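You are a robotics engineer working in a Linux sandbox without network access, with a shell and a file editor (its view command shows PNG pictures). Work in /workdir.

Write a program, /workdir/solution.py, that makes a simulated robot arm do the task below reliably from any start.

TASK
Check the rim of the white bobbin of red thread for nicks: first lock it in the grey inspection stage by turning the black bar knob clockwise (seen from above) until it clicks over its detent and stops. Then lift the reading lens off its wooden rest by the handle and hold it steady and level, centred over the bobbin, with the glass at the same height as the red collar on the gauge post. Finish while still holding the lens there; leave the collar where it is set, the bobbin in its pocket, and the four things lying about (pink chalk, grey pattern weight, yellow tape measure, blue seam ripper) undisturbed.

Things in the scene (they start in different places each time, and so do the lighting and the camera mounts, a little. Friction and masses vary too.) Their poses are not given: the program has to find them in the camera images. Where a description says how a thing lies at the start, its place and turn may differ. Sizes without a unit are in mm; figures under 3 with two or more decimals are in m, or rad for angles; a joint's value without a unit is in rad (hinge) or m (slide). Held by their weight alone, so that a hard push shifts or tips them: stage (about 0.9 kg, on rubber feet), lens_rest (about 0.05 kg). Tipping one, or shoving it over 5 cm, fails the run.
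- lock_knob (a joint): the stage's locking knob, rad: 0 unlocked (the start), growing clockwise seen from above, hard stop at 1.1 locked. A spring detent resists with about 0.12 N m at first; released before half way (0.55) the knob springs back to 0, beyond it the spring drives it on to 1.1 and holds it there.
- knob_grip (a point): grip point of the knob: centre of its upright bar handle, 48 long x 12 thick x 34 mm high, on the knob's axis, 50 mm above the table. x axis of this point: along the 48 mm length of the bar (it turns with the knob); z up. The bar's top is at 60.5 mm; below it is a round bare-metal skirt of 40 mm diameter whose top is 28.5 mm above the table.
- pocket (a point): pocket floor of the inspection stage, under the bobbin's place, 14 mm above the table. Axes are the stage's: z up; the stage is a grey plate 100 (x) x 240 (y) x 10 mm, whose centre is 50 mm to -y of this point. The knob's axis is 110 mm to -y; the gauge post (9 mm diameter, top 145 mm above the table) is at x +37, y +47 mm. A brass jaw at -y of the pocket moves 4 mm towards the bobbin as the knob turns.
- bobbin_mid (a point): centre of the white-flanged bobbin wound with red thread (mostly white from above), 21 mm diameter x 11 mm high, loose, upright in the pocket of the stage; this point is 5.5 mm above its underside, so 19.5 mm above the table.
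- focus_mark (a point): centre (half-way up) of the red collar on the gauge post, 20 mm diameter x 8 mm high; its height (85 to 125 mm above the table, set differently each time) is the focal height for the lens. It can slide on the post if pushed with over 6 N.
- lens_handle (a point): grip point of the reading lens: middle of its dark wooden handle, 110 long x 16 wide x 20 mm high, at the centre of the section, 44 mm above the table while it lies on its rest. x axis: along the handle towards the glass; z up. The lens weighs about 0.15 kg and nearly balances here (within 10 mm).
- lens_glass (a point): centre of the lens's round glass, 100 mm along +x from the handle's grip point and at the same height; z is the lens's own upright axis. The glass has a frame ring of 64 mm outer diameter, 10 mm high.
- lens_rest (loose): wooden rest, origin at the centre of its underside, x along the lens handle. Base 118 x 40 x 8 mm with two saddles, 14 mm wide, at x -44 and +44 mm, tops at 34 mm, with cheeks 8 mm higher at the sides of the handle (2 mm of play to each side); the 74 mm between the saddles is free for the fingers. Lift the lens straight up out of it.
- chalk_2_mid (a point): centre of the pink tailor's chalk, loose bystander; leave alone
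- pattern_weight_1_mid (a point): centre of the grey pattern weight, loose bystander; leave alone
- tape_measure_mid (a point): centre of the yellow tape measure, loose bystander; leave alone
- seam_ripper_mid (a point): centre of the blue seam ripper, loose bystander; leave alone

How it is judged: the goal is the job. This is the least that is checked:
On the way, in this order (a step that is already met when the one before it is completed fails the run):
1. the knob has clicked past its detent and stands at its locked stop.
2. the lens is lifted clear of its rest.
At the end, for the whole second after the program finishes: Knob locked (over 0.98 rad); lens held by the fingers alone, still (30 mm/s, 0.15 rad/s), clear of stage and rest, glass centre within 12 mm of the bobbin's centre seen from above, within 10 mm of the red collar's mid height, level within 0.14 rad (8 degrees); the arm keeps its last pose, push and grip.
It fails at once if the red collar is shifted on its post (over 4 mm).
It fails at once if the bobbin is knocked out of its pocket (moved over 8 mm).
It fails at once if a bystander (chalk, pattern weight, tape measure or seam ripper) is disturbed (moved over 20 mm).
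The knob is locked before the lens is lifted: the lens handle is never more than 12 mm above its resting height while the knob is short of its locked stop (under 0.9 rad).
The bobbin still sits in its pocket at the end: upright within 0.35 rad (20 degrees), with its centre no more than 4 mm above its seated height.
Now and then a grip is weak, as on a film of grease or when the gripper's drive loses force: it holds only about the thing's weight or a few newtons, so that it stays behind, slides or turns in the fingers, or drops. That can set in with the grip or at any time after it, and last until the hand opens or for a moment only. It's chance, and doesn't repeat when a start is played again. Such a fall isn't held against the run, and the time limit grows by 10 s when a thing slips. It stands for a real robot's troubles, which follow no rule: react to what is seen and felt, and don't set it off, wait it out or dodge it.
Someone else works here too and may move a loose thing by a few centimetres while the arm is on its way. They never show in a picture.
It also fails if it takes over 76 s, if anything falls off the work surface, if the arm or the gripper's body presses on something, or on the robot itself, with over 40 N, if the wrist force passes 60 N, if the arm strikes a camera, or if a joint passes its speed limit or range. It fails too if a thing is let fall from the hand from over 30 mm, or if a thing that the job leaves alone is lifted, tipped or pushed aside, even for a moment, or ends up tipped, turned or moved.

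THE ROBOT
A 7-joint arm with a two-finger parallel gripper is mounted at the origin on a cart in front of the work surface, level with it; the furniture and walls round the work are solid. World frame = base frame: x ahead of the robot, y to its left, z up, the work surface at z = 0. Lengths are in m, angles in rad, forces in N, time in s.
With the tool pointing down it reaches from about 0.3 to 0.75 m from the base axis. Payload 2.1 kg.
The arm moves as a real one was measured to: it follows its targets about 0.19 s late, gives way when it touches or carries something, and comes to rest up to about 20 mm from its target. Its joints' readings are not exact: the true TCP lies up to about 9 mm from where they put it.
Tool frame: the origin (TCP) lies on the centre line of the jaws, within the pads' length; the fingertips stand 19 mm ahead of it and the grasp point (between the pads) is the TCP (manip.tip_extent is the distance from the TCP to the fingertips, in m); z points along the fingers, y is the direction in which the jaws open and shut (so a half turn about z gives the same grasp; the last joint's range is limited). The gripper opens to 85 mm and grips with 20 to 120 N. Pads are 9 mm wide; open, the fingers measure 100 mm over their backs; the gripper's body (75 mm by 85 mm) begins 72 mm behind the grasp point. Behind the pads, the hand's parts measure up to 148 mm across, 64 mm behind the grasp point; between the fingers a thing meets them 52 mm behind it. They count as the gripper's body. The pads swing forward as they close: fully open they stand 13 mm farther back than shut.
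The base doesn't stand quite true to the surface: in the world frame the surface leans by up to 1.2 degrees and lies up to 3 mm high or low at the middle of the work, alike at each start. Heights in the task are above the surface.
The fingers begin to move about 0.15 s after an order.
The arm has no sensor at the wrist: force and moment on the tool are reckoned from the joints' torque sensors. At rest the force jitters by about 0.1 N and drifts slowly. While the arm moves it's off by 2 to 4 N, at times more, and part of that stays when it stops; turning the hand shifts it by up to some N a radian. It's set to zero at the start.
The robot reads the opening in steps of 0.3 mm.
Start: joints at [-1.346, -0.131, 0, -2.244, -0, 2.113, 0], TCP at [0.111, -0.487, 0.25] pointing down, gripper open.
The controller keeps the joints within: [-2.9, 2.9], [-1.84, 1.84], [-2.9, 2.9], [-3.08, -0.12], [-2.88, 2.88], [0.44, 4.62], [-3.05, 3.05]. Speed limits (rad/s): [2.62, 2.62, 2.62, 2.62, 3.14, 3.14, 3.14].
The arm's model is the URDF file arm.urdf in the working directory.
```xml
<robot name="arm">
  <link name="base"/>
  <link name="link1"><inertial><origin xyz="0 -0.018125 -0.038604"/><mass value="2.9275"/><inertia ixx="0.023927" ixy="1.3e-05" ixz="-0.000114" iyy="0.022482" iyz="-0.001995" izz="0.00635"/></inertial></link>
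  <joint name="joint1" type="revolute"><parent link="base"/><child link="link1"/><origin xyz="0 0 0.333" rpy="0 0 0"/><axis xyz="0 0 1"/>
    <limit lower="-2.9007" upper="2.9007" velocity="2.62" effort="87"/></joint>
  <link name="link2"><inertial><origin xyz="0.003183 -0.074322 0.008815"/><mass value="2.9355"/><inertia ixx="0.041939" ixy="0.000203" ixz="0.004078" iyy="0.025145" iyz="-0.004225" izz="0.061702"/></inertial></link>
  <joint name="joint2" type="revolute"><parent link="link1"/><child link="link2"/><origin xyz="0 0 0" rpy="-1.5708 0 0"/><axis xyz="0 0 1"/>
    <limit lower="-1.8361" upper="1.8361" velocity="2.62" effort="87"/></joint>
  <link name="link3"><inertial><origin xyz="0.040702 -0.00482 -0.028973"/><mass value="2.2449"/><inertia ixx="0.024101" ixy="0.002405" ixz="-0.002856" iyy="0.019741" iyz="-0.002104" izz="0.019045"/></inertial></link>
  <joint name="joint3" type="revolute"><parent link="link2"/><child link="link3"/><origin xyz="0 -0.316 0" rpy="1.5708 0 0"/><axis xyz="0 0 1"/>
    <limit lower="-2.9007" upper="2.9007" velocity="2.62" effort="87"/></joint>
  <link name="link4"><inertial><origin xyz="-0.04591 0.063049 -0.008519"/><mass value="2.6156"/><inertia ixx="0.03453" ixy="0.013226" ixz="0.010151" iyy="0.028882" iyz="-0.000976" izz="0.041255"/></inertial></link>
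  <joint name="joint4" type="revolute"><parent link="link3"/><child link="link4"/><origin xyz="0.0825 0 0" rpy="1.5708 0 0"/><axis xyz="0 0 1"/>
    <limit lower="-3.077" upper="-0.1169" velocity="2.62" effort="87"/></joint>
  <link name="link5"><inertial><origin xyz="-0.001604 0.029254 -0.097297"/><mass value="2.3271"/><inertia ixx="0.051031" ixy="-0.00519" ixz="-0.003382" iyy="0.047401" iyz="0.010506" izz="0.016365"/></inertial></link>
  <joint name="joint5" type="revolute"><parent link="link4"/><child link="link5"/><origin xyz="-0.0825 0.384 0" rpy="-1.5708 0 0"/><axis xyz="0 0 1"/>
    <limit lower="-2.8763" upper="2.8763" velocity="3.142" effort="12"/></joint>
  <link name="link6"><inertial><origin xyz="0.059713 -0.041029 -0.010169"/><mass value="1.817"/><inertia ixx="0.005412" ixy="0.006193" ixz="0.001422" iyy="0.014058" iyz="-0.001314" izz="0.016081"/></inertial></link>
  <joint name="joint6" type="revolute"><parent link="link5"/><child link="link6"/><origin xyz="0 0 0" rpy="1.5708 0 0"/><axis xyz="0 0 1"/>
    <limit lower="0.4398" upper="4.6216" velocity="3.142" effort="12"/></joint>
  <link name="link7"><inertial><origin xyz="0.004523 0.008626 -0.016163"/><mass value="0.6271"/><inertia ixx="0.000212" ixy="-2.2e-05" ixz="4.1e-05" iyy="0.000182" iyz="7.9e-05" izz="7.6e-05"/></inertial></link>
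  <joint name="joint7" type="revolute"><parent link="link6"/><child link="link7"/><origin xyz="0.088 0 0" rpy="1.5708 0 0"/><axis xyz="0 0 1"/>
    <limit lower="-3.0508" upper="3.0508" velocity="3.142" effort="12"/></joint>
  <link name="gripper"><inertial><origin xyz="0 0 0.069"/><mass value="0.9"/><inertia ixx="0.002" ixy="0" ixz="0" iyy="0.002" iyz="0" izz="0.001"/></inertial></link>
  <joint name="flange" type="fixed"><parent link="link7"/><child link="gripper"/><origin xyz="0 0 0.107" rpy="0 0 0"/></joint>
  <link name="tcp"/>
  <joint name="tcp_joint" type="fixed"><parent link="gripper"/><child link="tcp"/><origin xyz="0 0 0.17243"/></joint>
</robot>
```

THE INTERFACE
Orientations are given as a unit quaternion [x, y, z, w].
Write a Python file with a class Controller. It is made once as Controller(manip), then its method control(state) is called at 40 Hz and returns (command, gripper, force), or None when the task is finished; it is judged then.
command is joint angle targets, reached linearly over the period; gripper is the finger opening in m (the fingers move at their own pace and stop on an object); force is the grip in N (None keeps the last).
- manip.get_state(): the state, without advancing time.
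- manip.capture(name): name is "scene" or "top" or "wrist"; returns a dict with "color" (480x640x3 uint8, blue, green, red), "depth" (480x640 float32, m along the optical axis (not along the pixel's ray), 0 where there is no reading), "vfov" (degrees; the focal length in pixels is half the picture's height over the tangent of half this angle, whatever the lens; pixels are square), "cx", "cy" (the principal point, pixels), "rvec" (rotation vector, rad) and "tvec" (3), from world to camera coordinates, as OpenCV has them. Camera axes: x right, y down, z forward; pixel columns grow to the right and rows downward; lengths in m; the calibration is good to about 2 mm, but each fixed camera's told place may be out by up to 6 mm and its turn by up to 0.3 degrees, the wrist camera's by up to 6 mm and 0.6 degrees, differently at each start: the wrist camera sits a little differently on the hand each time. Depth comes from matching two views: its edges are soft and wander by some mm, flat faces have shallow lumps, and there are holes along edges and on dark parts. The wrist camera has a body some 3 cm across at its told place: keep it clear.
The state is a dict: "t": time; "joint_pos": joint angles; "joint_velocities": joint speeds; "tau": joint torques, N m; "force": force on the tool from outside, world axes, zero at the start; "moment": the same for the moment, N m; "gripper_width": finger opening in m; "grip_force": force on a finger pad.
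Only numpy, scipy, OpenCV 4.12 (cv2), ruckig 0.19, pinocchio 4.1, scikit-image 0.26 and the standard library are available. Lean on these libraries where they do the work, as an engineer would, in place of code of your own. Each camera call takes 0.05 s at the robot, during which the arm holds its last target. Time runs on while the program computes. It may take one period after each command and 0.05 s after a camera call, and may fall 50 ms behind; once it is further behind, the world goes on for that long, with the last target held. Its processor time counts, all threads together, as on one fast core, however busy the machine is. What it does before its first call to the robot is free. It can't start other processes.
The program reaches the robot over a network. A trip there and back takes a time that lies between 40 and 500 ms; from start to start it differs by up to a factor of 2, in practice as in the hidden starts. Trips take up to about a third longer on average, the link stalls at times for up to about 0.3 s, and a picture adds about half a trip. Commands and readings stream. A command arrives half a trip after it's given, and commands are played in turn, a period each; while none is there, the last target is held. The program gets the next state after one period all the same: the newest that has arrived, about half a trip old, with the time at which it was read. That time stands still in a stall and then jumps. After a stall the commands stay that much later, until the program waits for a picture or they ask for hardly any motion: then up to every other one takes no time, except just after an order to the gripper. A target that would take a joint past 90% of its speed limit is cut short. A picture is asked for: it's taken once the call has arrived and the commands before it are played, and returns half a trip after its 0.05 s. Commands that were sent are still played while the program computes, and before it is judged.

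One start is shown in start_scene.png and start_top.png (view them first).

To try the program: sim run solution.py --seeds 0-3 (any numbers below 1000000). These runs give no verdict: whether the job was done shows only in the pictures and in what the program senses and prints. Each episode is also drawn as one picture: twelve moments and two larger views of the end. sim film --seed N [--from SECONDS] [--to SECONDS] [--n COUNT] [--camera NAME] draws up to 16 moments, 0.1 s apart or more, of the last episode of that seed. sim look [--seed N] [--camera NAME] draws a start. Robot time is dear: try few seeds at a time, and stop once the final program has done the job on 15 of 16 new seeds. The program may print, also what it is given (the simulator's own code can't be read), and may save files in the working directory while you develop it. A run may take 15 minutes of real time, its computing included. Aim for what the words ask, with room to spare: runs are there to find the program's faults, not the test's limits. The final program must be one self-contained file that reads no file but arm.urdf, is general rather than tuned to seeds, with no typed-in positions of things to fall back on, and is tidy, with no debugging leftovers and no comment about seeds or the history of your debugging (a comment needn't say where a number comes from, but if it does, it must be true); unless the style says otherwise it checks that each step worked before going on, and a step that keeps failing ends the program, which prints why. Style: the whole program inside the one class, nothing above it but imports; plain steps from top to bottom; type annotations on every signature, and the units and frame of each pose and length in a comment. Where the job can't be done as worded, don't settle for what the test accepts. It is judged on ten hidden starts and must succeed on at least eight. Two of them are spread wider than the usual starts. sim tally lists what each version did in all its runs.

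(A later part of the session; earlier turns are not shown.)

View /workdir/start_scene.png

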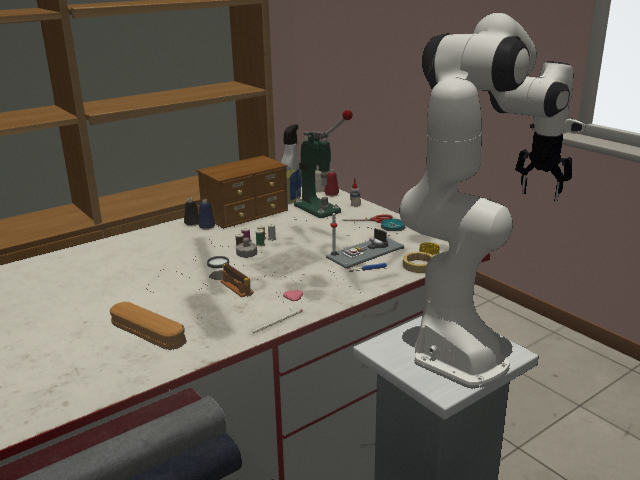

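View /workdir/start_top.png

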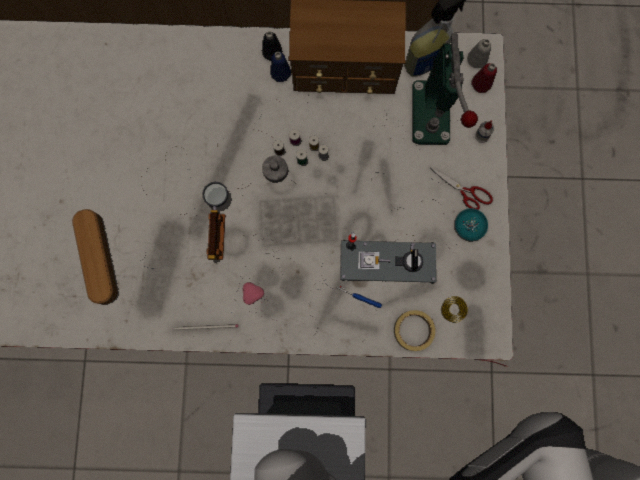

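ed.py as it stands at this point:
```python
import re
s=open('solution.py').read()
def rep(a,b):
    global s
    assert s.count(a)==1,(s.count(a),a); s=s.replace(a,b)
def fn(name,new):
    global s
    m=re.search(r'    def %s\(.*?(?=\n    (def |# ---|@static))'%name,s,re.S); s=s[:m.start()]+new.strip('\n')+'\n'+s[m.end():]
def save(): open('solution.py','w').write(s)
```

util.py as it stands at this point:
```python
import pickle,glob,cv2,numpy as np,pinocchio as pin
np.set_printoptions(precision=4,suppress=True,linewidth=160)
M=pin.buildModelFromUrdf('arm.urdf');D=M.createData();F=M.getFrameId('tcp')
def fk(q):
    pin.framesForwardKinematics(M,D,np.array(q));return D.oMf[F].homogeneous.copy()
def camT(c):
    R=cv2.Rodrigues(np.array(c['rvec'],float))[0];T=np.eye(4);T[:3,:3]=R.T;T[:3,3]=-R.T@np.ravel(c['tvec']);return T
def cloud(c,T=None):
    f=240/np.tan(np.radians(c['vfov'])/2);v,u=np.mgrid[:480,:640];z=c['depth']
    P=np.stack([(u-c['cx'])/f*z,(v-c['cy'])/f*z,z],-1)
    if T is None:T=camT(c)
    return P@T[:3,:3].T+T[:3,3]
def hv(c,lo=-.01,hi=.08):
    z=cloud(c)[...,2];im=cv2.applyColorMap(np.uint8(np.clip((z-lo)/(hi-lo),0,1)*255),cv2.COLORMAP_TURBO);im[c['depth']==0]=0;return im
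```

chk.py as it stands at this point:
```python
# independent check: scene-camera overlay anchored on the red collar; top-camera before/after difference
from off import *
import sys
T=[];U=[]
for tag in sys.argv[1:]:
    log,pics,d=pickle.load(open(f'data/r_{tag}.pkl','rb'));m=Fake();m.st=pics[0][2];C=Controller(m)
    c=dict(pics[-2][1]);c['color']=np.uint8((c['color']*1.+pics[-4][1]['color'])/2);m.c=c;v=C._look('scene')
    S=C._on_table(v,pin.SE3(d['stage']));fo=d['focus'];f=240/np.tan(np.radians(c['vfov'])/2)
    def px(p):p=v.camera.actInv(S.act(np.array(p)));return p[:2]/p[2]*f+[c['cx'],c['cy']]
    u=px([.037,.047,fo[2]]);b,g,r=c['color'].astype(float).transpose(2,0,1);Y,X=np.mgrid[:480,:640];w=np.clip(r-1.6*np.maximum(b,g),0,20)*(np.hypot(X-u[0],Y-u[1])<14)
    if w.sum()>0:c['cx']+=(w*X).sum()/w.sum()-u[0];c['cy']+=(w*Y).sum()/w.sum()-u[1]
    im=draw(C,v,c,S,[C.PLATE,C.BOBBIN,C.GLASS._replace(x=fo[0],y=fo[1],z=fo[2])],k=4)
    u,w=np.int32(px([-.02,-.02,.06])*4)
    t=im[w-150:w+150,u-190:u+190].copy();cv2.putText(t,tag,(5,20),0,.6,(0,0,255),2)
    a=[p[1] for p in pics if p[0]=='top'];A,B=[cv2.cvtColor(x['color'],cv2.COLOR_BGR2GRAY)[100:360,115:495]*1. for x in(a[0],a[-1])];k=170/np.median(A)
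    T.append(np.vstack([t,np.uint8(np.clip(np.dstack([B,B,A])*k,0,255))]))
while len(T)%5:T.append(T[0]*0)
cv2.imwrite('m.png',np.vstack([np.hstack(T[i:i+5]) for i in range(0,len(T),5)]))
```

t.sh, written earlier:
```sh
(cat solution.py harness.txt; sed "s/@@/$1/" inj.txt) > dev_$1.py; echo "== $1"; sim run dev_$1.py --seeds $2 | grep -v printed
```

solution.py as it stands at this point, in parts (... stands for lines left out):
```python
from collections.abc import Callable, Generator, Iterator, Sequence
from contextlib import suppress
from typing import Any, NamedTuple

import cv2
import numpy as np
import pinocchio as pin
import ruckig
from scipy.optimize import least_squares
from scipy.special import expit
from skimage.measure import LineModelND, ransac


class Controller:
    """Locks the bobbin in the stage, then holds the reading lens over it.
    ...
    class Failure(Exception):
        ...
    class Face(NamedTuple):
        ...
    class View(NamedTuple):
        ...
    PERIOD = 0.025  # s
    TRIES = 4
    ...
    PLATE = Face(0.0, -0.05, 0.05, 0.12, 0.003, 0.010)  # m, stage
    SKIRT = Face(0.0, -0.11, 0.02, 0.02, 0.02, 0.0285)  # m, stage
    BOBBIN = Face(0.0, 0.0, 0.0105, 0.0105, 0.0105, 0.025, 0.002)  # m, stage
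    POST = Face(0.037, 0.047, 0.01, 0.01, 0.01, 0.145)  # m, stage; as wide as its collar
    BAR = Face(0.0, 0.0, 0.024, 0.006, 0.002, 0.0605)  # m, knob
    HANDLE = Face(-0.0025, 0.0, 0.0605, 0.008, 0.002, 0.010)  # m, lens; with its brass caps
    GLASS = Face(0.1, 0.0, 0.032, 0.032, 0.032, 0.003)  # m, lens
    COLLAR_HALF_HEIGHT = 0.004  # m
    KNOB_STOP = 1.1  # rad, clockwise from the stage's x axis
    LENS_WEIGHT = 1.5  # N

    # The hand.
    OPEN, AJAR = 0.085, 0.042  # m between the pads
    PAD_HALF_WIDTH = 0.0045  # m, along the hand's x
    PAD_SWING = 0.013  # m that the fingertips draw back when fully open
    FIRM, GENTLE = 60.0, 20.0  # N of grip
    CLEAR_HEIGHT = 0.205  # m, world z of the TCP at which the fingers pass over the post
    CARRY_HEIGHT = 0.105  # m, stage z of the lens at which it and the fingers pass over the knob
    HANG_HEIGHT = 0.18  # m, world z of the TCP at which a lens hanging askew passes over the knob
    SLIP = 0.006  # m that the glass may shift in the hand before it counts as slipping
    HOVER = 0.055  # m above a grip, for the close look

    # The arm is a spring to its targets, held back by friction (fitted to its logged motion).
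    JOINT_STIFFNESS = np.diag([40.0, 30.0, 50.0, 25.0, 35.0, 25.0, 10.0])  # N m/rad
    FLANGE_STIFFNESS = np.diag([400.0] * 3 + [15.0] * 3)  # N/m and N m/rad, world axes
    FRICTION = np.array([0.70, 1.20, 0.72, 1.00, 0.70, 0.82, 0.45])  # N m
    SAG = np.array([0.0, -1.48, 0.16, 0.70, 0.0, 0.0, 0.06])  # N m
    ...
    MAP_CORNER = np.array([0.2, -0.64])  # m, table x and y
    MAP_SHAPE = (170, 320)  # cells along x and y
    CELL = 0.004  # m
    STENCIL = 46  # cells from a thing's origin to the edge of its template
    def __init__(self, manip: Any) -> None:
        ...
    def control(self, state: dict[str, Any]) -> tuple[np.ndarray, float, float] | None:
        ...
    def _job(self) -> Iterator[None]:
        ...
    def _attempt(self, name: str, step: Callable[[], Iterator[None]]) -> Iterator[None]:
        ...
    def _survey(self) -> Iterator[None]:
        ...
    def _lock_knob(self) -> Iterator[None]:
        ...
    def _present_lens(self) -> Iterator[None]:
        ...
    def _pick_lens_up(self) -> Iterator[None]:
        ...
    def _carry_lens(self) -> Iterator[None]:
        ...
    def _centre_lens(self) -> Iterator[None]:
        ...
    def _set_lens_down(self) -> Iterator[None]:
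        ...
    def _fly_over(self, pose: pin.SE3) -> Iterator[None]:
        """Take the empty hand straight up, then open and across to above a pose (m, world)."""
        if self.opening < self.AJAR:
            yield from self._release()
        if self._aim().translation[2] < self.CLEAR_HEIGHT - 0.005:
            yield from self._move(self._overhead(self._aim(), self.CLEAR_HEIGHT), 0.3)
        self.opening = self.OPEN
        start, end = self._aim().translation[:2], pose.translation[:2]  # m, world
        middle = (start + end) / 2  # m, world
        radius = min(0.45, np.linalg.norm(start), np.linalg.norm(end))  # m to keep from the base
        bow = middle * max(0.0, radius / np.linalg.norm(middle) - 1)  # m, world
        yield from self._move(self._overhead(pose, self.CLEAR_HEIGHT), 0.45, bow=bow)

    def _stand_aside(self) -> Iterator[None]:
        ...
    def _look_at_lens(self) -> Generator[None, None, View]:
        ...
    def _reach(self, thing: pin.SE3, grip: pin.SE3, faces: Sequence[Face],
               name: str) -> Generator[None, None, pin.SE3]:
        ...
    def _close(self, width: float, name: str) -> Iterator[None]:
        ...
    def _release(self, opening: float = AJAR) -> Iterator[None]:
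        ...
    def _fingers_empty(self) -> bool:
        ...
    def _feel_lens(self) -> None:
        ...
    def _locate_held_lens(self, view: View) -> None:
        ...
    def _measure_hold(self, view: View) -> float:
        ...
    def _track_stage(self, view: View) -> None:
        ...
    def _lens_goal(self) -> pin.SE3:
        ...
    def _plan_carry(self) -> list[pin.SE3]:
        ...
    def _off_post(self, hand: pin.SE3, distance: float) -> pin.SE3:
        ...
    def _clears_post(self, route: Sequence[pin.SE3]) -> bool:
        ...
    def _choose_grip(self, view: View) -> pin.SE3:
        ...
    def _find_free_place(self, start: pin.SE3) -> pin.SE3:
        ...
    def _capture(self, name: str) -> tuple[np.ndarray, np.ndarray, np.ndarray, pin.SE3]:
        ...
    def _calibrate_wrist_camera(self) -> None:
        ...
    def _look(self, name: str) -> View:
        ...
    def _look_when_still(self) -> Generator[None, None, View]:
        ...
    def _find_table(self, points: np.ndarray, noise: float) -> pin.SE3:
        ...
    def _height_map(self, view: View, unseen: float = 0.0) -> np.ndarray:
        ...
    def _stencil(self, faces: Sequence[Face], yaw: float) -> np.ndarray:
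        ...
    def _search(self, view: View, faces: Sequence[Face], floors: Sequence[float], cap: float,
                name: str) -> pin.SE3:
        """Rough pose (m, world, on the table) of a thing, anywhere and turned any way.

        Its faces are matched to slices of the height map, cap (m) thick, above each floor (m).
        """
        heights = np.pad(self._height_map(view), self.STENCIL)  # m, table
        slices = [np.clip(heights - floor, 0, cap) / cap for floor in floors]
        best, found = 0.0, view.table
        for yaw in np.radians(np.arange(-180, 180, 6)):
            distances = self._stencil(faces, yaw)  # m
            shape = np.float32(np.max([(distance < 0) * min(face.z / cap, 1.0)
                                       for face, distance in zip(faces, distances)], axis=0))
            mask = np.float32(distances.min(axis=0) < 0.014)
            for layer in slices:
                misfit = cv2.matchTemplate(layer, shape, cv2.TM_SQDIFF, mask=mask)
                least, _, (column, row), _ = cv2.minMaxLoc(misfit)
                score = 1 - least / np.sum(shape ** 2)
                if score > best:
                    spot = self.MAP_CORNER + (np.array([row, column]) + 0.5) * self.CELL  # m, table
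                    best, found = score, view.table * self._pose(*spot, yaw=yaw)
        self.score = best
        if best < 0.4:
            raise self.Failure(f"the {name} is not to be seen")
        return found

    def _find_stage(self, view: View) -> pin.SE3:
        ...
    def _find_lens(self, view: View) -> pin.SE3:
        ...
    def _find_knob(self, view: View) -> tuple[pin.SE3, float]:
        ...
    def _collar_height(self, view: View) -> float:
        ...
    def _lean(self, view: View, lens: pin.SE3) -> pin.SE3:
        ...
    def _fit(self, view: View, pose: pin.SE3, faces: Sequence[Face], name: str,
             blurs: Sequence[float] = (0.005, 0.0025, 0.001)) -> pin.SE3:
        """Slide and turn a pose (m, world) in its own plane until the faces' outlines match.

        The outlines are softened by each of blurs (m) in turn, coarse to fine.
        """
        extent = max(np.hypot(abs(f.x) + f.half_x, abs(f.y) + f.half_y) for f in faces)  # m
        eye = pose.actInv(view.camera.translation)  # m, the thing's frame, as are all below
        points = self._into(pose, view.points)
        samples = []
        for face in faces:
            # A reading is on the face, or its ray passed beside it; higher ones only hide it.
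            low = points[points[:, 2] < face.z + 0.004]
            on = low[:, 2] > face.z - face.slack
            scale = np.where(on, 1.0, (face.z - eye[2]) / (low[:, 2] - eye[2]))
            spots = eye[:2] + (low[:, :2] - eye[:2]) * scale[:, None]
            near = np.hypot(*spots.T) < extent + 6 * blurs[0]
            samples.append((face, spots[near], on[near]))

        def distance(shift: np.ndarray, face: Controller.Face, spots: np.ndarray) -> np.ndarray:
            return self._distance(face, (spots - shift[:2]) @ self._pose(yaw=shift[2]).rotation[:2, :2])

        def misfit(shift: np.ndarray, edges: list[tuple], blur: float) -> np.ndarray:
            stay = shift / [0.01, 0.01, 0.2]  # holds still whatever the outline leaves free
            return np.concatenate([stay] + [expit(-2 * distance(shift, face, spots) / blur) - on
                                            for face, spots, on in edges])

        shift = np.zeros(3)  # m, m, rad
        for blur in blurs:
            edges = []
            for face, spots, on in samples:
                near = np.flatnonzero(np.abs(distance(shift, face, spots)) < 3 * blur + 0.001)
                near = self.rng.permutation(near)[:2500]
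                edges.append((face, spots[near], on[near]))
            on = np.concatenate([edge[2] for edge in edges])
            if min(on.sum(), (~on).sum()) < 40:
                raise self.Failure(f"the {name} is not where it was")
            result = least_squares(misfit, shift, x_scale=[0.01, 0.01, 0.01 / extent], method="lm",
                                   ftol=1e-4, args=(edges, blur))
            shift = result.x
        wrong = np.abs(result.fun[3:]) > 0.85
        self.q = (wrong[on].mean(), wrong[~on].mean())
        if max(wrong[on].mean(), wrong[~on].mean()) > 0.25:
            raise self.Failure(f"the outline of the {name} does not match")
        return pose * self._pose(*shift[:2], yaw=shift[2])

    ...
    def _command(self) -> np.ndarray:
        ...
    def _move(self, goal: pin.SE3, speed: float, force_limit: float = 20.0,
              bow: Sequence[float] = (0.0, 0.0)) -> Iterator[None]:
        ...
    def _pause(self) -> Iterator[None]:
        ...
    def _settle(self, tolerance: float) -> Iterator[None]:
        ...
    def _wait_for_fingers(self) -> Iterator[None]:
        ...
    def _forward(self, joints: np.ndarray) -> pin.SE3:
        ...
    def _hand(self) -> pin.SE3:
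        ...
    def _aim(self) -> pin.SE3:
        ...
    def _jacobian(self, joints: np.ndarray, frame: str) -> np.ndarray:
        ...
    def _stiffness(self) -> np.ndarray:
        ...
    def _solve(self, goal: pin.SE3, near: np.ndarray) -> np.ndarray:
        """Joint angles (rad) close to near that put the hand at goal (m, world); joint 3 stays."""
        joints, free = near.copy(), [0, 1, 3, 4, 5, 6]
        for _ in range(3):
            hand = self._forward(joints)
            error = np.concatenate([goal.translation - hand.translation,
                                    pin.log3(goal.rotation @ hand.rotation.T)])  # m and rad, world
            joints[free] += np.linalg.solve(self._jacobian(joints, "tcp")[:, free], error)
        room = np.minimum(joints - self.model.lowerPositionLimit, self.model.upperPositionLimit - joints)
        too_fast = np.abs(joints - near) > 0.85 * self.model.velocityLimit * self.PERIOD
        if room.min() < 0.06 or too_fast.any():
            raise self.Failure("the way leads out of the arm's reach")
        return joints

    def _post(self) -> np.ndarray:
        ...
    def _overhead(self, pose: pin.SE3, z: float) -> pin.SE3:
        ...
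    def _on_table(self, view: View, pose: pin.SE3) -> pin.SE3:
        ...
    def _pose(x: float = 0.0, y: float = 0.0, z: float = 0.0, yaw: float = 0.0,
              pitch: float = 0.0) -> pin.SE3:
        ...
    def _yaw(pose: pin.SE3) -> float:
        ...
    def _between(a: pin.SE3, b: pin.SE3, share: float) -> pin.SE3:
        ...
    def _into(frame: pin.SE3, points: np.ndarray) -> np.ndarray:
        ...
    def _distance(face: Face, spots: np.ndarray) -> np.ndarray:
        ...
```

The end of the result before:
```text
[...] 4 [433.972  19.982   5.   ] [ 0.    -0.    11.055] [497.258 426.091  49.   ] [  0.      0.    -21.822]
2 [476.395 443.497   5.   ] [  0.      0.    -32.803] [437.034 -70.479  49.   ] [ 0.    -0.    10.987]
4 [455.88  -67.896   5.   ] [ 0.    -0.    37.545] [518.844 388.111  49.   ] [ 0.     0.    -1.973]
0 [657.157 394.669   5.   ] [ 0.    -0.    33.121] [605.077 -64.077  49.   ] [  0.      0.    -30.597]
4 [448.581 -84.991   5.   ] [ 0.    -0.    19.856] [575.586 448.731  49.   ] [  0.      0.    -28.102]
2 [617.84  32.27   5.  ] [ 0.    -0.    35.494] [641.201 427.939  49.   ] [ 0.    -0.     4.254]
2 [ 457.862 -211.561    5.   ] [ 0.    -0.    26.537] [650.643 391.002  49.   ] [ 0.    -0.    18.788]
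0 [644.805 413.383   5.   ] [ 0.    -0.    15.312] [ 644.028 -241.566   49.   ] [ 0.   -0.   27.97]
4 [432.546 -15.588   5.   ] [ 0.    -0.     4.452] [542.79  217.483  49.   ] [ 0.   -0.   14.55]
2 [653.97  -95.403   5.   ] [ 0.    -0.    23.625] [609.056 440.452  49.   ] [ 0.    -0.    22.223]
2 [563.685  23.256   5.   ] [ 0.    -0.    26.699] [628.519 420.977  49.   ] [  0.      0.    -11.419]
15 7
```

```bash
cd /workdir; cat > e3.py <<'E'
from ed import *
rep("from scipy.optimize","from scipy.interpolate import make_interp_spline\nfrom scipy.optimize")
rep('''        too_fast = np.abs(joints - near) > 0.85 * self.model.velocityLimit * self.PERIOD
        if room.min() < 0.06 or too_fast.any():
''','''        if room.min() < 0.04 or np.linalg.norm(error) > 1e-3:
''')
rep('''        room = np.minimum(joints - self.model.lowerPositionLimit, self.model.upperPositionLimit - joints)
''','''        room = np.minimum(joints - self.model.lowerPositionLimit,
                          self.model.upperPositionLimit - joints)  # rad
''')
fn('_move','''
    def _plan_move(self, goal: pin.SE3, speed: float, bow: Sequence[float]) -> np.ndarray:
        """Joint angles (rad), one row a period, that take the hand to goal (m, world)."""
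        start = self._aim()  # m, world
        length = max(np.linalg.norm(goal.translation - start.translation), 1e-4,
                     0.25 * np.linalg.norm(pin.log3(start.rotation.T @ goal.rotation)))  # m
        request, profile = ruckig.InputParameter(1), ruckig.Trajectory(1)
        request.target_position = [length]
        request.max_velocity, request.max_acceleration = [speed], [0.15 + 1.8 * speed]
        request.max_jerk = [4.0]
        ruckig.Ruckig(1).calculate(request, profile)
        path = [self.joints]  # rad
        for t in np.arange(self.PERIOD, profile.duration + self.PERIOD, self.PERIOD):
            share = profile.at_time(min(t, profile.duration))[0][0] / length
            aside = self._pose(*np.multiply(bow, 4 * share * (1 - share)))  # m, world
            path.append(self._solve(aside * self._between(start, goal, share), path[-1]))

        # Slow the whole move down if a joint would come near its speed limit.
        haste = np.abs(np.diff(path, axis=0)) / (0.7 * self.model.velocityLimit * self.PERIOD)
        ticks = np.linspace(0, len(path) - 1, round(len(path) * max(1.0, haste.max())))
        return make_interp_spline(np.arange(len(path)), path, k=1)(ticks[1:])

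    def _move(self, goal: pin.SE3, speed: float, force_limit: float = 20.0,
              bow: Sequence[float] = (0.0, 0.0)) -> Iterator[None]:
        """Move the hand to goal (m, world) at up to speed (m/s); stop at force_limit (N).

        The way is straight, unless bow (m, world x and y) bends its middle aside.
        """
        force = np.array(self.state["force"])  # N, world
        for joints in self._plan_move(goal, speed, bow):
            self.push = np.clip(self.push + (joints - self.joints) / 0.001, -1, 1)
            self.joints = joints
            yield
            self._feel_lens()
            felt = self.state["force"]  # N, world
            if min(np.linalg.norm(felt - force), np.linalg.norm(felt)) > force_limit:
                self.joints, self.push = np.array(self.state["joint_pos"]), np.zeros(7)
                raise self.Failure("the hand met something on its way")
''')
rep('''        middle = (start + end) / 2  # m, world
''','''        end = end * min(1.0, self.REACH / np.linalg.norm(end))
        middle = (start + end) / 2  # m, world
''')
rep("self._move(self._overhead(pose, self.CLEAR_HEIGHT), 0.45, bow=bow)","self._move(self._pose(*end, self.CLEAR_HEIGHT, self._yaw(pose)), 0.45, bow=bow)")
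rep("    CARRY_HEIGHT =","    REACH = 0.74  # m from the base axis that the TCP reaches with ease at that height\n    CARRY_HEIGHT =")
rep("        self.score = best\n","");rep("        self.q = (wrong[on].mean(), wrong[~on].mean())\n","")
save()
E
python e3.py; OMP_NUM_THREADS=1 python a.py | tail -n +4
python - <<'E'
s=open('inj.txt').read()
s=s.replace("            return r[0],min(.0130+s.n*.0002,WID),20","            if s.MODE=='turnfirm' and s.held is not None and abs(s.held.rotation[2,0])>.03: s.done=True\n            return r[0],min(.0130+s.n*.0004,WID),20").replace("('end','turnend')","('end','turnend','turnfirm')").replace("s.n=-25 if s.MODE=='turnend' else -45","s.n=-45 if s.MODE=='end' else 0")
s=s.replace("        yield from super()._close(w,n)\n","        yield from super()._close(w,n)\n        if s.MODE=='knob' and s.n is None: s.n=0\n").replace("        if s.n<0: return r\n","        if s.n<0: return r\n        if s.MODE=='knob':\n            s.done=r[1]>.02; return r[0],max(r[1],.026),r[2]\n")
open('inj.txt','w').write(s)
E
sh t.sh turnlift 10;sh t.sh turnfirm 11; sh t.sh knob 12; sh t.sh mid 2; sh t.sh early 13
```

```text
4 [448.581 -84.991   5.   ] [ 0.    -0.    19.856] [575.586 448.731  49.   ] [  0.      0.    -28.102]
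1 8
== turnlift
seed 10: ran (64.4 s, 5.91 s of it while the program computed)
  peaks (forces smoothed over 0.04 s; joint_speed as a share of its limit): {'wrist_N': 3.81, 'joint_speed': 0.7}
    27.4 s: trying again to hold the lens over the bobbin: the lens has turned in the fingers by 0.71 rad
    42.9 s: trying again to hold the lens over the bobbin: the grip on the lens handle is weak
    Done: the knob is locked and the lens is held over the bobbin.
    END t=62.2 2186592774 focus [  0.1  -0.1 119.3] miss [ 0.9 -0.1 -1.1] held [-4.2 -0.6  1.2] [ 0.  -0.1 -0.7] knob 1.093 grip 59
seed 10 drawn, picture: /workdir/pics/film_23_10.png
1 run
== turnfirm
seed 11: ran (62.04 s, 5.12 s of it while the program computed)
  peaks (forces smoothed over 0.04 s; joint_speed as a share of its limit): {'wrist_N': 10.15, 'joint_speed': 0.61}
    32.2 s: trying again to hold the lens over the bobbin: the lens has turned in the fingers by 0.39 rad
    Done: the knob is locked and the lens is held over the bobbin.
    END t=59.8 2187825829 focus [ 0.3 -0.4 87.8] miss [-0.4 -1.  -0.8] held [-4.1 -0.5 -9.1] [-0.   0.1 -0.4] knob 1.098 grip 60
seed 11 drawn, picture: /workdir/pics/film_24_11.png
1 run
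== knob
seed 12: ran (51.97 s, 4.62 s of it while the program computed)
  peaks (forces smoothed over 0.04 s; joint_speed as a share of its limit): {'wrist_N': 5.03, 'joint_speed': 0.41}
    15.5 s: trying again to lock the knob: the knob stands at 0.00 rad, short of its stop
    Done: the knob is locked and the lens is held over the bobbin.
    END t=49.8 2188833574 focus [  0.2  -1.  115.4] miss [-0.8  0.5  0.3] held [-5.5 -0.5 -0.3] [-0.   0.3 -0.4] knob 1.095 grip 60
seed 12 drawn, picture: /workdir/pics/film_25_12.png
1 run
== mid
seed 2: ran (46.48 s, 5.14 s of it while the program computed)
  peaks (forces smoothed over 0.04 s; joint_speed as a share of its limit): {'wrist_N': 3.69, 'joint_speed': 0.62}
    27.2 s: trying again to hold the lens over the bobbin: the lens handle is not where it should be
    Done: the knob is locked and the lens is held over the bobbin.
    END t=44.4 2189765365 focus [  0.5  -0.4 111.6] miss [-1.8 -0.   2.4] held [ 14.4  -0.4 -13.4] [-0.   0.3 -0.2] knob 1.107 grip 59
seed 2 drawn, picture: /workdir/pics/film_26_2.png
1 run
== early
seed 13: ran (47.35 s, 4.92 s of it while the program computed)
  peaks (forces smoothed over 0.04 s; joint_speed as a share of its limit): {'wrist_N': 5.03, 'joint_speed': 0.38}
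    28.0 s: trying again to hold the lens over the bobbin: the lens has slipped out of the fingers
    Done: the knob is locked and the lens is held over the bobbin.
    END t=45.1 2190712494 focus [  0.5  -1.5 112.7] miss [-1.5 -0.5  2.1] held [ -6.1  -0.6 -15.1] [-0.   0.1 -0.3] knob 1.093 grip 61
seed 13 drawn, picture: /workdir/pics/film_27_13.png
1 run
```

```bash
cd /workdir; awk '$1>22&&$1<56' data/r_2186592774.txt | cut -c1-150; echo; awk '$1>29&&$1<44' data/r_2187825829.txt | cut -c1-150;python -c "
from util import *
log=pickle.load(open('data/r_2186592774.pkl','rb'))[0]
for st,q,b,w in log[::3]:
    if 41.8<st['t']<43.8:print('%.2f'%st['t'],w,st['gripper_width'],round(st['grip_force'],1))
"; python chk.py 2186592774 2187825829 2188833574 2189765365 2190712494 2179404218 2181597107
```

View /workdir/m.png

```text
23.35   pause [-1.4  1.2 -1.5] [ 0.2  0.1 -0. ] [ 0.6 -0.3 -0.3  4.1 -1.9 -1.8  1.3] [ 0.5  1.   0.  -0.6 -1.   1.   1. ] F [-0.5 -1.7  0.4]
23.82   pause [-0.  -0.1  0.2] [ 0.1  0.  -0. ] [ 0.6 -0.3 -0.3 -1.7 -0.9  2.8  0.8] [ 0.6 -0.3 -0.3  1.  -1.  -1.   1. ] F [-0.1 -1.5 -0.5]
23.82 fit lens handle [ 565.3 -239.2   46.9] [-1.5 -0.9 15.6] d [-0.4  1.6 -0. ] [ 0.  -0.   0.2] q 0
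24.68   pause [ 0.5 -1.3 -0. ] [ 0.1  0.  -0.1] [ 1.6 -3.1 -0.3 -5.7 -1.   3.4  1. ] [ 1.  -1.   0.  -1.  -0.1  1.  -1. ] F [-0.2 -1.5 -0.2]
24.68 fit lens handle [ 565.4 -239.2   46.9] [-1.5 -0.9 15.5] d [ 0.1 -0.1 -0. ] [ 0.   0.  -0.2] q 0
25.68 fingers 0.013984 58.8282653898591 [-0.  -1.2 -1.6]
25.68 fit handle in the fingers [ 566.  -240.8   48.1] [-1.5 -1.  15.7] d [-0.4 -0.4  0. ] [0.  0.  0.1] q 0
25.68 held [27.7 -0.4  0.8] [-0.  -0.2  0.1] 0.013984 58.8282653898591
27.37   pause [ 0.2 -1.7  3.2] [-0.  0. -0.] [ 2.1  2.6 -0.3 -6.1  0.3  8.9  1.2] [ 0.6 -1.   0.   1.   1.  -1.  -1. ] F [ 0.1 -1.7 -1.5]
27.37 fit handle in the fingers [ 558.3 -244.2   95.3] [-2.3 39.8 13.8] d [-2.  -0.9 -0. ] [ 0.   0.  -0.4] q 0
27.37 held [ 19.6  -0.9 -18.5] [-0.4 40.6 -0.5] 0.015808000000000003 2.4317561835050583
28.02   pause [ 0.1 -1.6  3.2] [ 0.  0. -0.] [ 2.1  2.6 -0.3 -6.1  0.2  9.5  1.2] [ 0.6 -1.   0.   1.   1.  -1.  -1. ] F [ 0.3 -1.7 -1.7]
30.92   pause [ 1.  -1.1  4.4] [-0.1 -0.2 -0. ] [ 0.6  7.7 -0.3 -0.6 -1.3  4.2  1. ] [-1.  1.  0. -1. -1.  1. -1.] F [-0.5 -1.3  2.2]
31.28   pause [ 1.  -1.1  4.4] [-0.1 -0.2 -0. ] [ 0.6  7.7 -0.3 -0.6 -1.1  4.2  1. ] [ 0.6  1.  -0.3 -0.6 -1.   1.   1. ] F [-0.4 -1.1  2.3]
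31.66   pause [ 1.  -1.1  4.3] [-0.1 -0.2 -0. ] [ 0.6  7.7 -0.3 -0.6 -0.9  4.2  0.9] [ 0.6  1.  -0.3 -0.6 -1.   1.   1. ] F [-0.5 -1.   2.7]
32.03   pause [ 1.  -1.1  4.3] [-0.1 -0.2 -0. ] [ 0.6  7.6 -0.3 -0.6 -0.9  4.2  0.9] [ 0.6  1.  -0.3 -0.6 -0.9  1.   0.9] F [-0.3 -0.9  3.6]
32.42   pause [ 1.  -1.1  4.3] [-0.1 -0.2 -0. ] [ 0.6  7.6 -0.3 -0.6 -0.9  4.2  0.9] [ 0.6  1.  -0.3 -0.6 -0.9  1.   0.9] F [-0.5 -0.9  4.5]
33.14 fingers 0.041952 0.0 [-0.7 -2.1  1.6]
35.61   pause [ 3.6  0.  -4.8] [0.2 0.1 0.1] [ -2.7 -16.2  -0.1 -12.   -1.2  -0.8  -0.9] [ 1.  1.  0.  1.  1. -1.  1.] F [-0.7 -2.4  1.3]
35.61 search lens [ 569.8 -245.8    3.8] [-1.6 -0.8 18. ] 0.00 cpu 0.99
35.61 fit lens [ 570.4 -243.7   47.1] [-1.6 -0.7 15.6] d [1.9 0.6 0. ] [ 0.   0.  -2.4] q 0
35.61 fit lens [ 570.4 -243.7   47.1] [-1.6 -0.6 15.6] d [ 0.  0. -0.] [ 0. -0.  0.] q 0
35.61 grip [4. 0. 0.] [ 0. -0.  0.]
38.23   pause [ 0.3 -1.4 -9.3] [ 0.4  0.5 -0. ] [  1.7 -24.9  -0.2 -15.1   0.8   0.7   0.2] [-1.  1.  0. -1. -1.  1. -1.] F [-0.2 -0.8 -0.5]
38.23 fit lens handle [ 569.3 -240.9   47.1] [-1.6 -0.6 15.8] d [-0.3  3.1  0. ] [ 0.  -0.   0.1] q 0
40.17   pause [-1.   0.6 -6.6] [0.3 0.4 0. ] [  0.4 -14.9  -0.2  -6.7   1.3   0.9  -0.8] [ 0.5  1.   0.  -0.7 -1.   1.   1. ] F [-0.2 -1.5 -0.2]
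40.79   pause [ 0.2 -0.5 -0.3] [-0.  0. -0.] [ 0.4 -1.6 -0.1 -2.   0.7  0.5 -0.8] [ 0.4 -1.  -0.2 -1.   1.   0.9 -0.8] F [-0.4 -1.8 -0.3]
40.79 fit lens handle [ 568.5 -239.7   47. ] [-1.6 -0.6 15.7] d [-0.5  1.4  0. ] [ 0.   0.  -0.1] q 0
41.62   pause [-0.7 -0.6 -1.1] [ 0.1  0.2 -0. ] [ 1.5 -3.2 -0.1 -2.8  0.6  2.7  0.6] [ 1.  -1.   0.  -1.  -0.1  1.   1. ] F [-0.2 -1.8 -0. ]
41.62 fit lens handle [ 568.2 -239.6   47. ] [-1.6 -0.6 15.7] d [-0.2  0.1 -0. ] [0. 0. 0.] q 0
42.88 fingers 0.015808000000000003 9.06647264957428 [-0.4 -2.1 -0.6]
43.26   pause [-0.6 -0.7 -0.8] [ 0.1  0.1 -0. ] [ 1.5 -2.6 -0.1 -2.7  0.6  2.7  0.5] [0. 0. 0. 0. 0. 0. 0.] F [-0.5 -2.1 -0.8]
43.98 fingers 0.041952 0.0 [-0.1 -2.3 -0.3]
46.35   pause [ 2.3  0.3 -3.8] [0.1 0.1 0. ] [ -1.9 -10.7  -0.1  -6.8  -1.3  -1.2  -0.6] [ 1.  1.  0.  1.  1. -1.  1.] F [-0.8 -2.2 -0.1]
46.35 search lens [ 573.8 -245.8    3.8] [-1.6 -0.9 18. ] 0.00 cpu 1.06
46.35 fit lens [ 571.  -244.6   46.9] [-1.6 -0.7 15.7] d [-1.6  0.8 -0. ] [ 0.   0.  -2.3] q 0
46.35 fit lens [ 571.  -244.6   46.9] [-1.6 -0.7 15.7] d [ 0.  -0.1 -0. ] [-0. -0.  0.] q 0
46.35 grip [4. 0. 0.] [ 0. -0.  0.]
49.09   pause [ 0.5 -2.1 -8.2] [ 0.2  0.3 -0.1] [  2.4 -21.6  -0.1 -11.8   0.2  -4.1   1.1] [-1.  1.  0. -1. -1.  1. -1.] F [ 0.8 -2.8 -0.9]
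49.09 fit lens handle [ 569.6 -241.9   46.8] [-1.6 -0.7 15.8] d [-0.7  3.  -0. ] [-0.  -0.   0.1] q 0
51.08   pause [-1.   0.8 -5.4] [0.1 0.2 0. ] [ 0.2 -9.9 -0.1 -0.8  0.5 -4.9 -0.4] [ 0.5  1.   0.  -0.7 -1.   1.   1. ] F [ 0.7 -2.5 -0.3]
51.62   pause [-0.3  0.1 -0.5] [ 0.   0.1 -0. ] [ 0.2 -1.1 -0.1 -0.8  0.5  1.1 -0.4] [ 0.2 -1.  -0.1 -0.8  0.5 -1.  -0.4] F [ 0.8 -1.9 -0. ]
51.62 fit lens handle [ 568.7 -240.7   46.8] [-1.6 -0.7 15.9] d [-0.5  1.4 -0. ] [-0.  -0.   0.1] q 0
52.59 fingers 0.013984 58.83059942409005 [ 0.8 -2.5 -0.3]
52.59 fit handle in the fingers [ 569.3 -242.5   48. ] [-1.5 -0.7 15.1] d [-0.3 -0.5 -0. ] [ 0.   0.  -0.8] q 0
52.59 held [-4.2 -0.5  1.2] [ 0.  -0.1 -0.8] 0.013984 58.83059942409005
54.24   pause [ 0.5 -1.   2.6] [ 0.  0. -0.] [ 0.8  1.3 -0.1 -5.8 -0.3  7.7  0.8] [ 0.6 -1.   0.   1.   1.  -1.  -1. ] F [ 0.  -1.5 -3.1]
54.24 fit handle in the fingers [ 570.1 -243.1  114.5] [-1.5 -0.6 15.4] d [-0.  -0.4  0. ] [ 0.   0.  -0.4] q 0
54.24 held [-4.3 -0.4  1.2] [-0.   0.  -0.4] 0.013984 58.657520875248395

30.34   pause [-2.2  2.7 -1.4] [-0.1  0.1 -0. ] [-7.4 -3.   0.9  0.3  0.3 -1.  -7.2] [ 1.  1.  0.  1. -1. -1.  1.] F [-0.3  0.  -0.8]
30.34 fit handle in the fingers [491.1 239.3 105.2] [-0.2 -2.4 -2.1] d [ 0.1 -0.5  0. ] [ 0.  0. -0.] q 0
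30.34 held [26.  -0.5  1. ] [-0.   0.2 -0. ] 0.013984 58.583981729402694
30.34 fit stage [622.1 243.2   9.2] [  1.2  -1.4 -19.3] d [-4.2  3.6 -0. ] [-0.  -0.   0.1] q 0
31.82   pause [ 0.2  0.1 -1.4] [-0.1 -0.1  0.1] [-1.6 -3.4  1.  -0.7  3.6 -2.6 -2. ] [-1.  1.  0.  1.  1. -1. -1.] F [ 1.4  0.2 -0.2]
32.20   pause [ 0.4  0.2 -1.1] [-0.1 -0.   0.1] [-1.6 -3.4  0.9 -1.8  3.6 -1.2 -2. ] [0. 0. 0. 0. 0. 0. 0.] F [ 1.3  0.  -0.1]
32.20 fit handle in the fingers [517.4 245.4  81.7] [ 0.6 20.4 -2. ] d [ 0.8 -0.7  0. ] [ 0.   0.  -0.3] q 0
32.20 held [ 22.9  -0.7 -10. ] [-0.1 22.3 -0.3] 0.015808000000000003 2.3267704993486404
32.86   pause [ 0.4  0.2 -1.1] [-0.1 -0.   0.1] [-1.6 -3.4  0.9 -1.8  3.6 -1.2 -2. ] [0. 0. 0. 0. 0. 0. 0.] F [ 1.2  0.2 -0.1]
35.41   pause [-2.7  1.6  2.3] [-0.1 -0.1  0.2] [-7.7  7.5  0.9  2.3  2.5  4.4 -5.1] [ 1. -1.  0. -1.  1.  1.  1.] F [ 2.5  2.  -0.6]
35.41 fit handle in the fingers [414.2 281.9 171.7] [-0.3 22.5 -2.6] d [ 4.2 -0.9 -0. ] [ 0.   0.  -0.6] q 0
35.41 held [ 22.9  -0.9 -10.4] [-0.3 22.6 -0.7] 0.013680000000000001 59.65343584179209
38.38   pause [3.4 3.8 6.6] [ 0.6 -0.8  0.1] [-2.8 13.2  0.9 -0.4  2.5 -3.5 -2.9] [ 1.  1.  0. -1.  1.  1.  1.] F [-0.3  1.4  4.2]
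38.76   pause [3.5 3.9 6.6] [ 0.6 -0.8  0.1] [-2.8 13.2  0.9 -0.4  2.5 -3.7 -3.1] [-1.   1.   0.9 -0.4  1.  -1.  -1. ] F [-0.1  1.   4.2]
39.13   pause [3.3 3.5 6.2] [ 0.5 -0.7  0.1] [-2.3 12.5  0.9 -0.4  2.5 -3.1 -1.7] [-1.   1.   0.9 -0.4  1.  -1.  -1. ] F [0.7 1.3 4.1]
39.58   pause [3.  2.4 4.9] [ 0.3 -0.5  0.2] [-1.1  9.   0.9 -2.1  2.5  0.5  0.9] [-1.   1.   0.9 -0.4  1.  -1.  -1. ] F [0.9 1.5 4. ]
39.96   pause [2.4 1.8 3.4] [ 0.2 -0.4  0.2] [-0.6  5.7  0.7 -2.6  2.1  0.7  1. ] [-1.   1.   0.9 -1.   1.   0.5  0.9] F [1.1 1.7 4. ]
40.73 fingers 0.041952 0.0 [0.6 1.3 1. ]
43.25   pause [ 2.1 -1.9 -6.2] [-0.9  1.1 -0.1] [  3.9 -26.8   0.7 -21.9   2.2  19.9   1.4] [-1.  1.  0.  1.  0. -1. -1.] F [ 1.3 -0.3  0.4]
43.25 search lens [405.8 281.9   2.6] [ 0.6 -1.8 -0. ] 0.00 cpu 1.02
43.25 fit lens [404.1 283.8  16.4] [ 0.5  2.6 -1.5] d [-0.5  2.1 -0. ] [ 0.   0.  -1.5] q 0
43.25 fit lens [404.1 283.8  16.4] [ 0.5  2.6 -1.4] d [-0.  -0.1 -0. ] [0. 0. 0.] q 0
43.25 grip [ 4.   0.  10.1] [ 0. -0.  0.]
41.95 0.0 0.041952 0.0
42.03 0.0 0.041952 0.0
42.10 0.0 0.041952 0.0
42.17 0.0 0.036176 0.0
42.26 0.0 0.023712 0.0
42.32 0.0 0.015200000000000002 26.0
42.41 0.0 0.013984 58.8
42.48 0.0 0.013984 58.7
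42.56 0.0 0.014896000000000001 30.6
42.63 0.0 0.015808000000000003 9.7
42.70 0.0 0.015808000000000003 9.2
42.77 0.0 0.015808000000000003 9.1
42.85 0.0 0.015808000000000003 9.1
42.92 0.0 0.015808000000000003 9.1
43.00 0.0 0.015808000000000003 9.1
43.08 0.0 0.015808000000000003 9.1
43.15 0.0 0.015808000000000003 9.1
43.23 0.0 0.015808000000000003 9.1
43.30 0.042 0.015808000000000003 9.1
43.38 0.042 0.015808000000000003 9.1
43.46 0.042 0.015808000000000003 9.1
43.52 0.042 0.017024 0.0
43.60 0.042 0.027968 0.0
43.68 0.042 0.040432 0.0
43.76 0.042 0.041952 0.0
```

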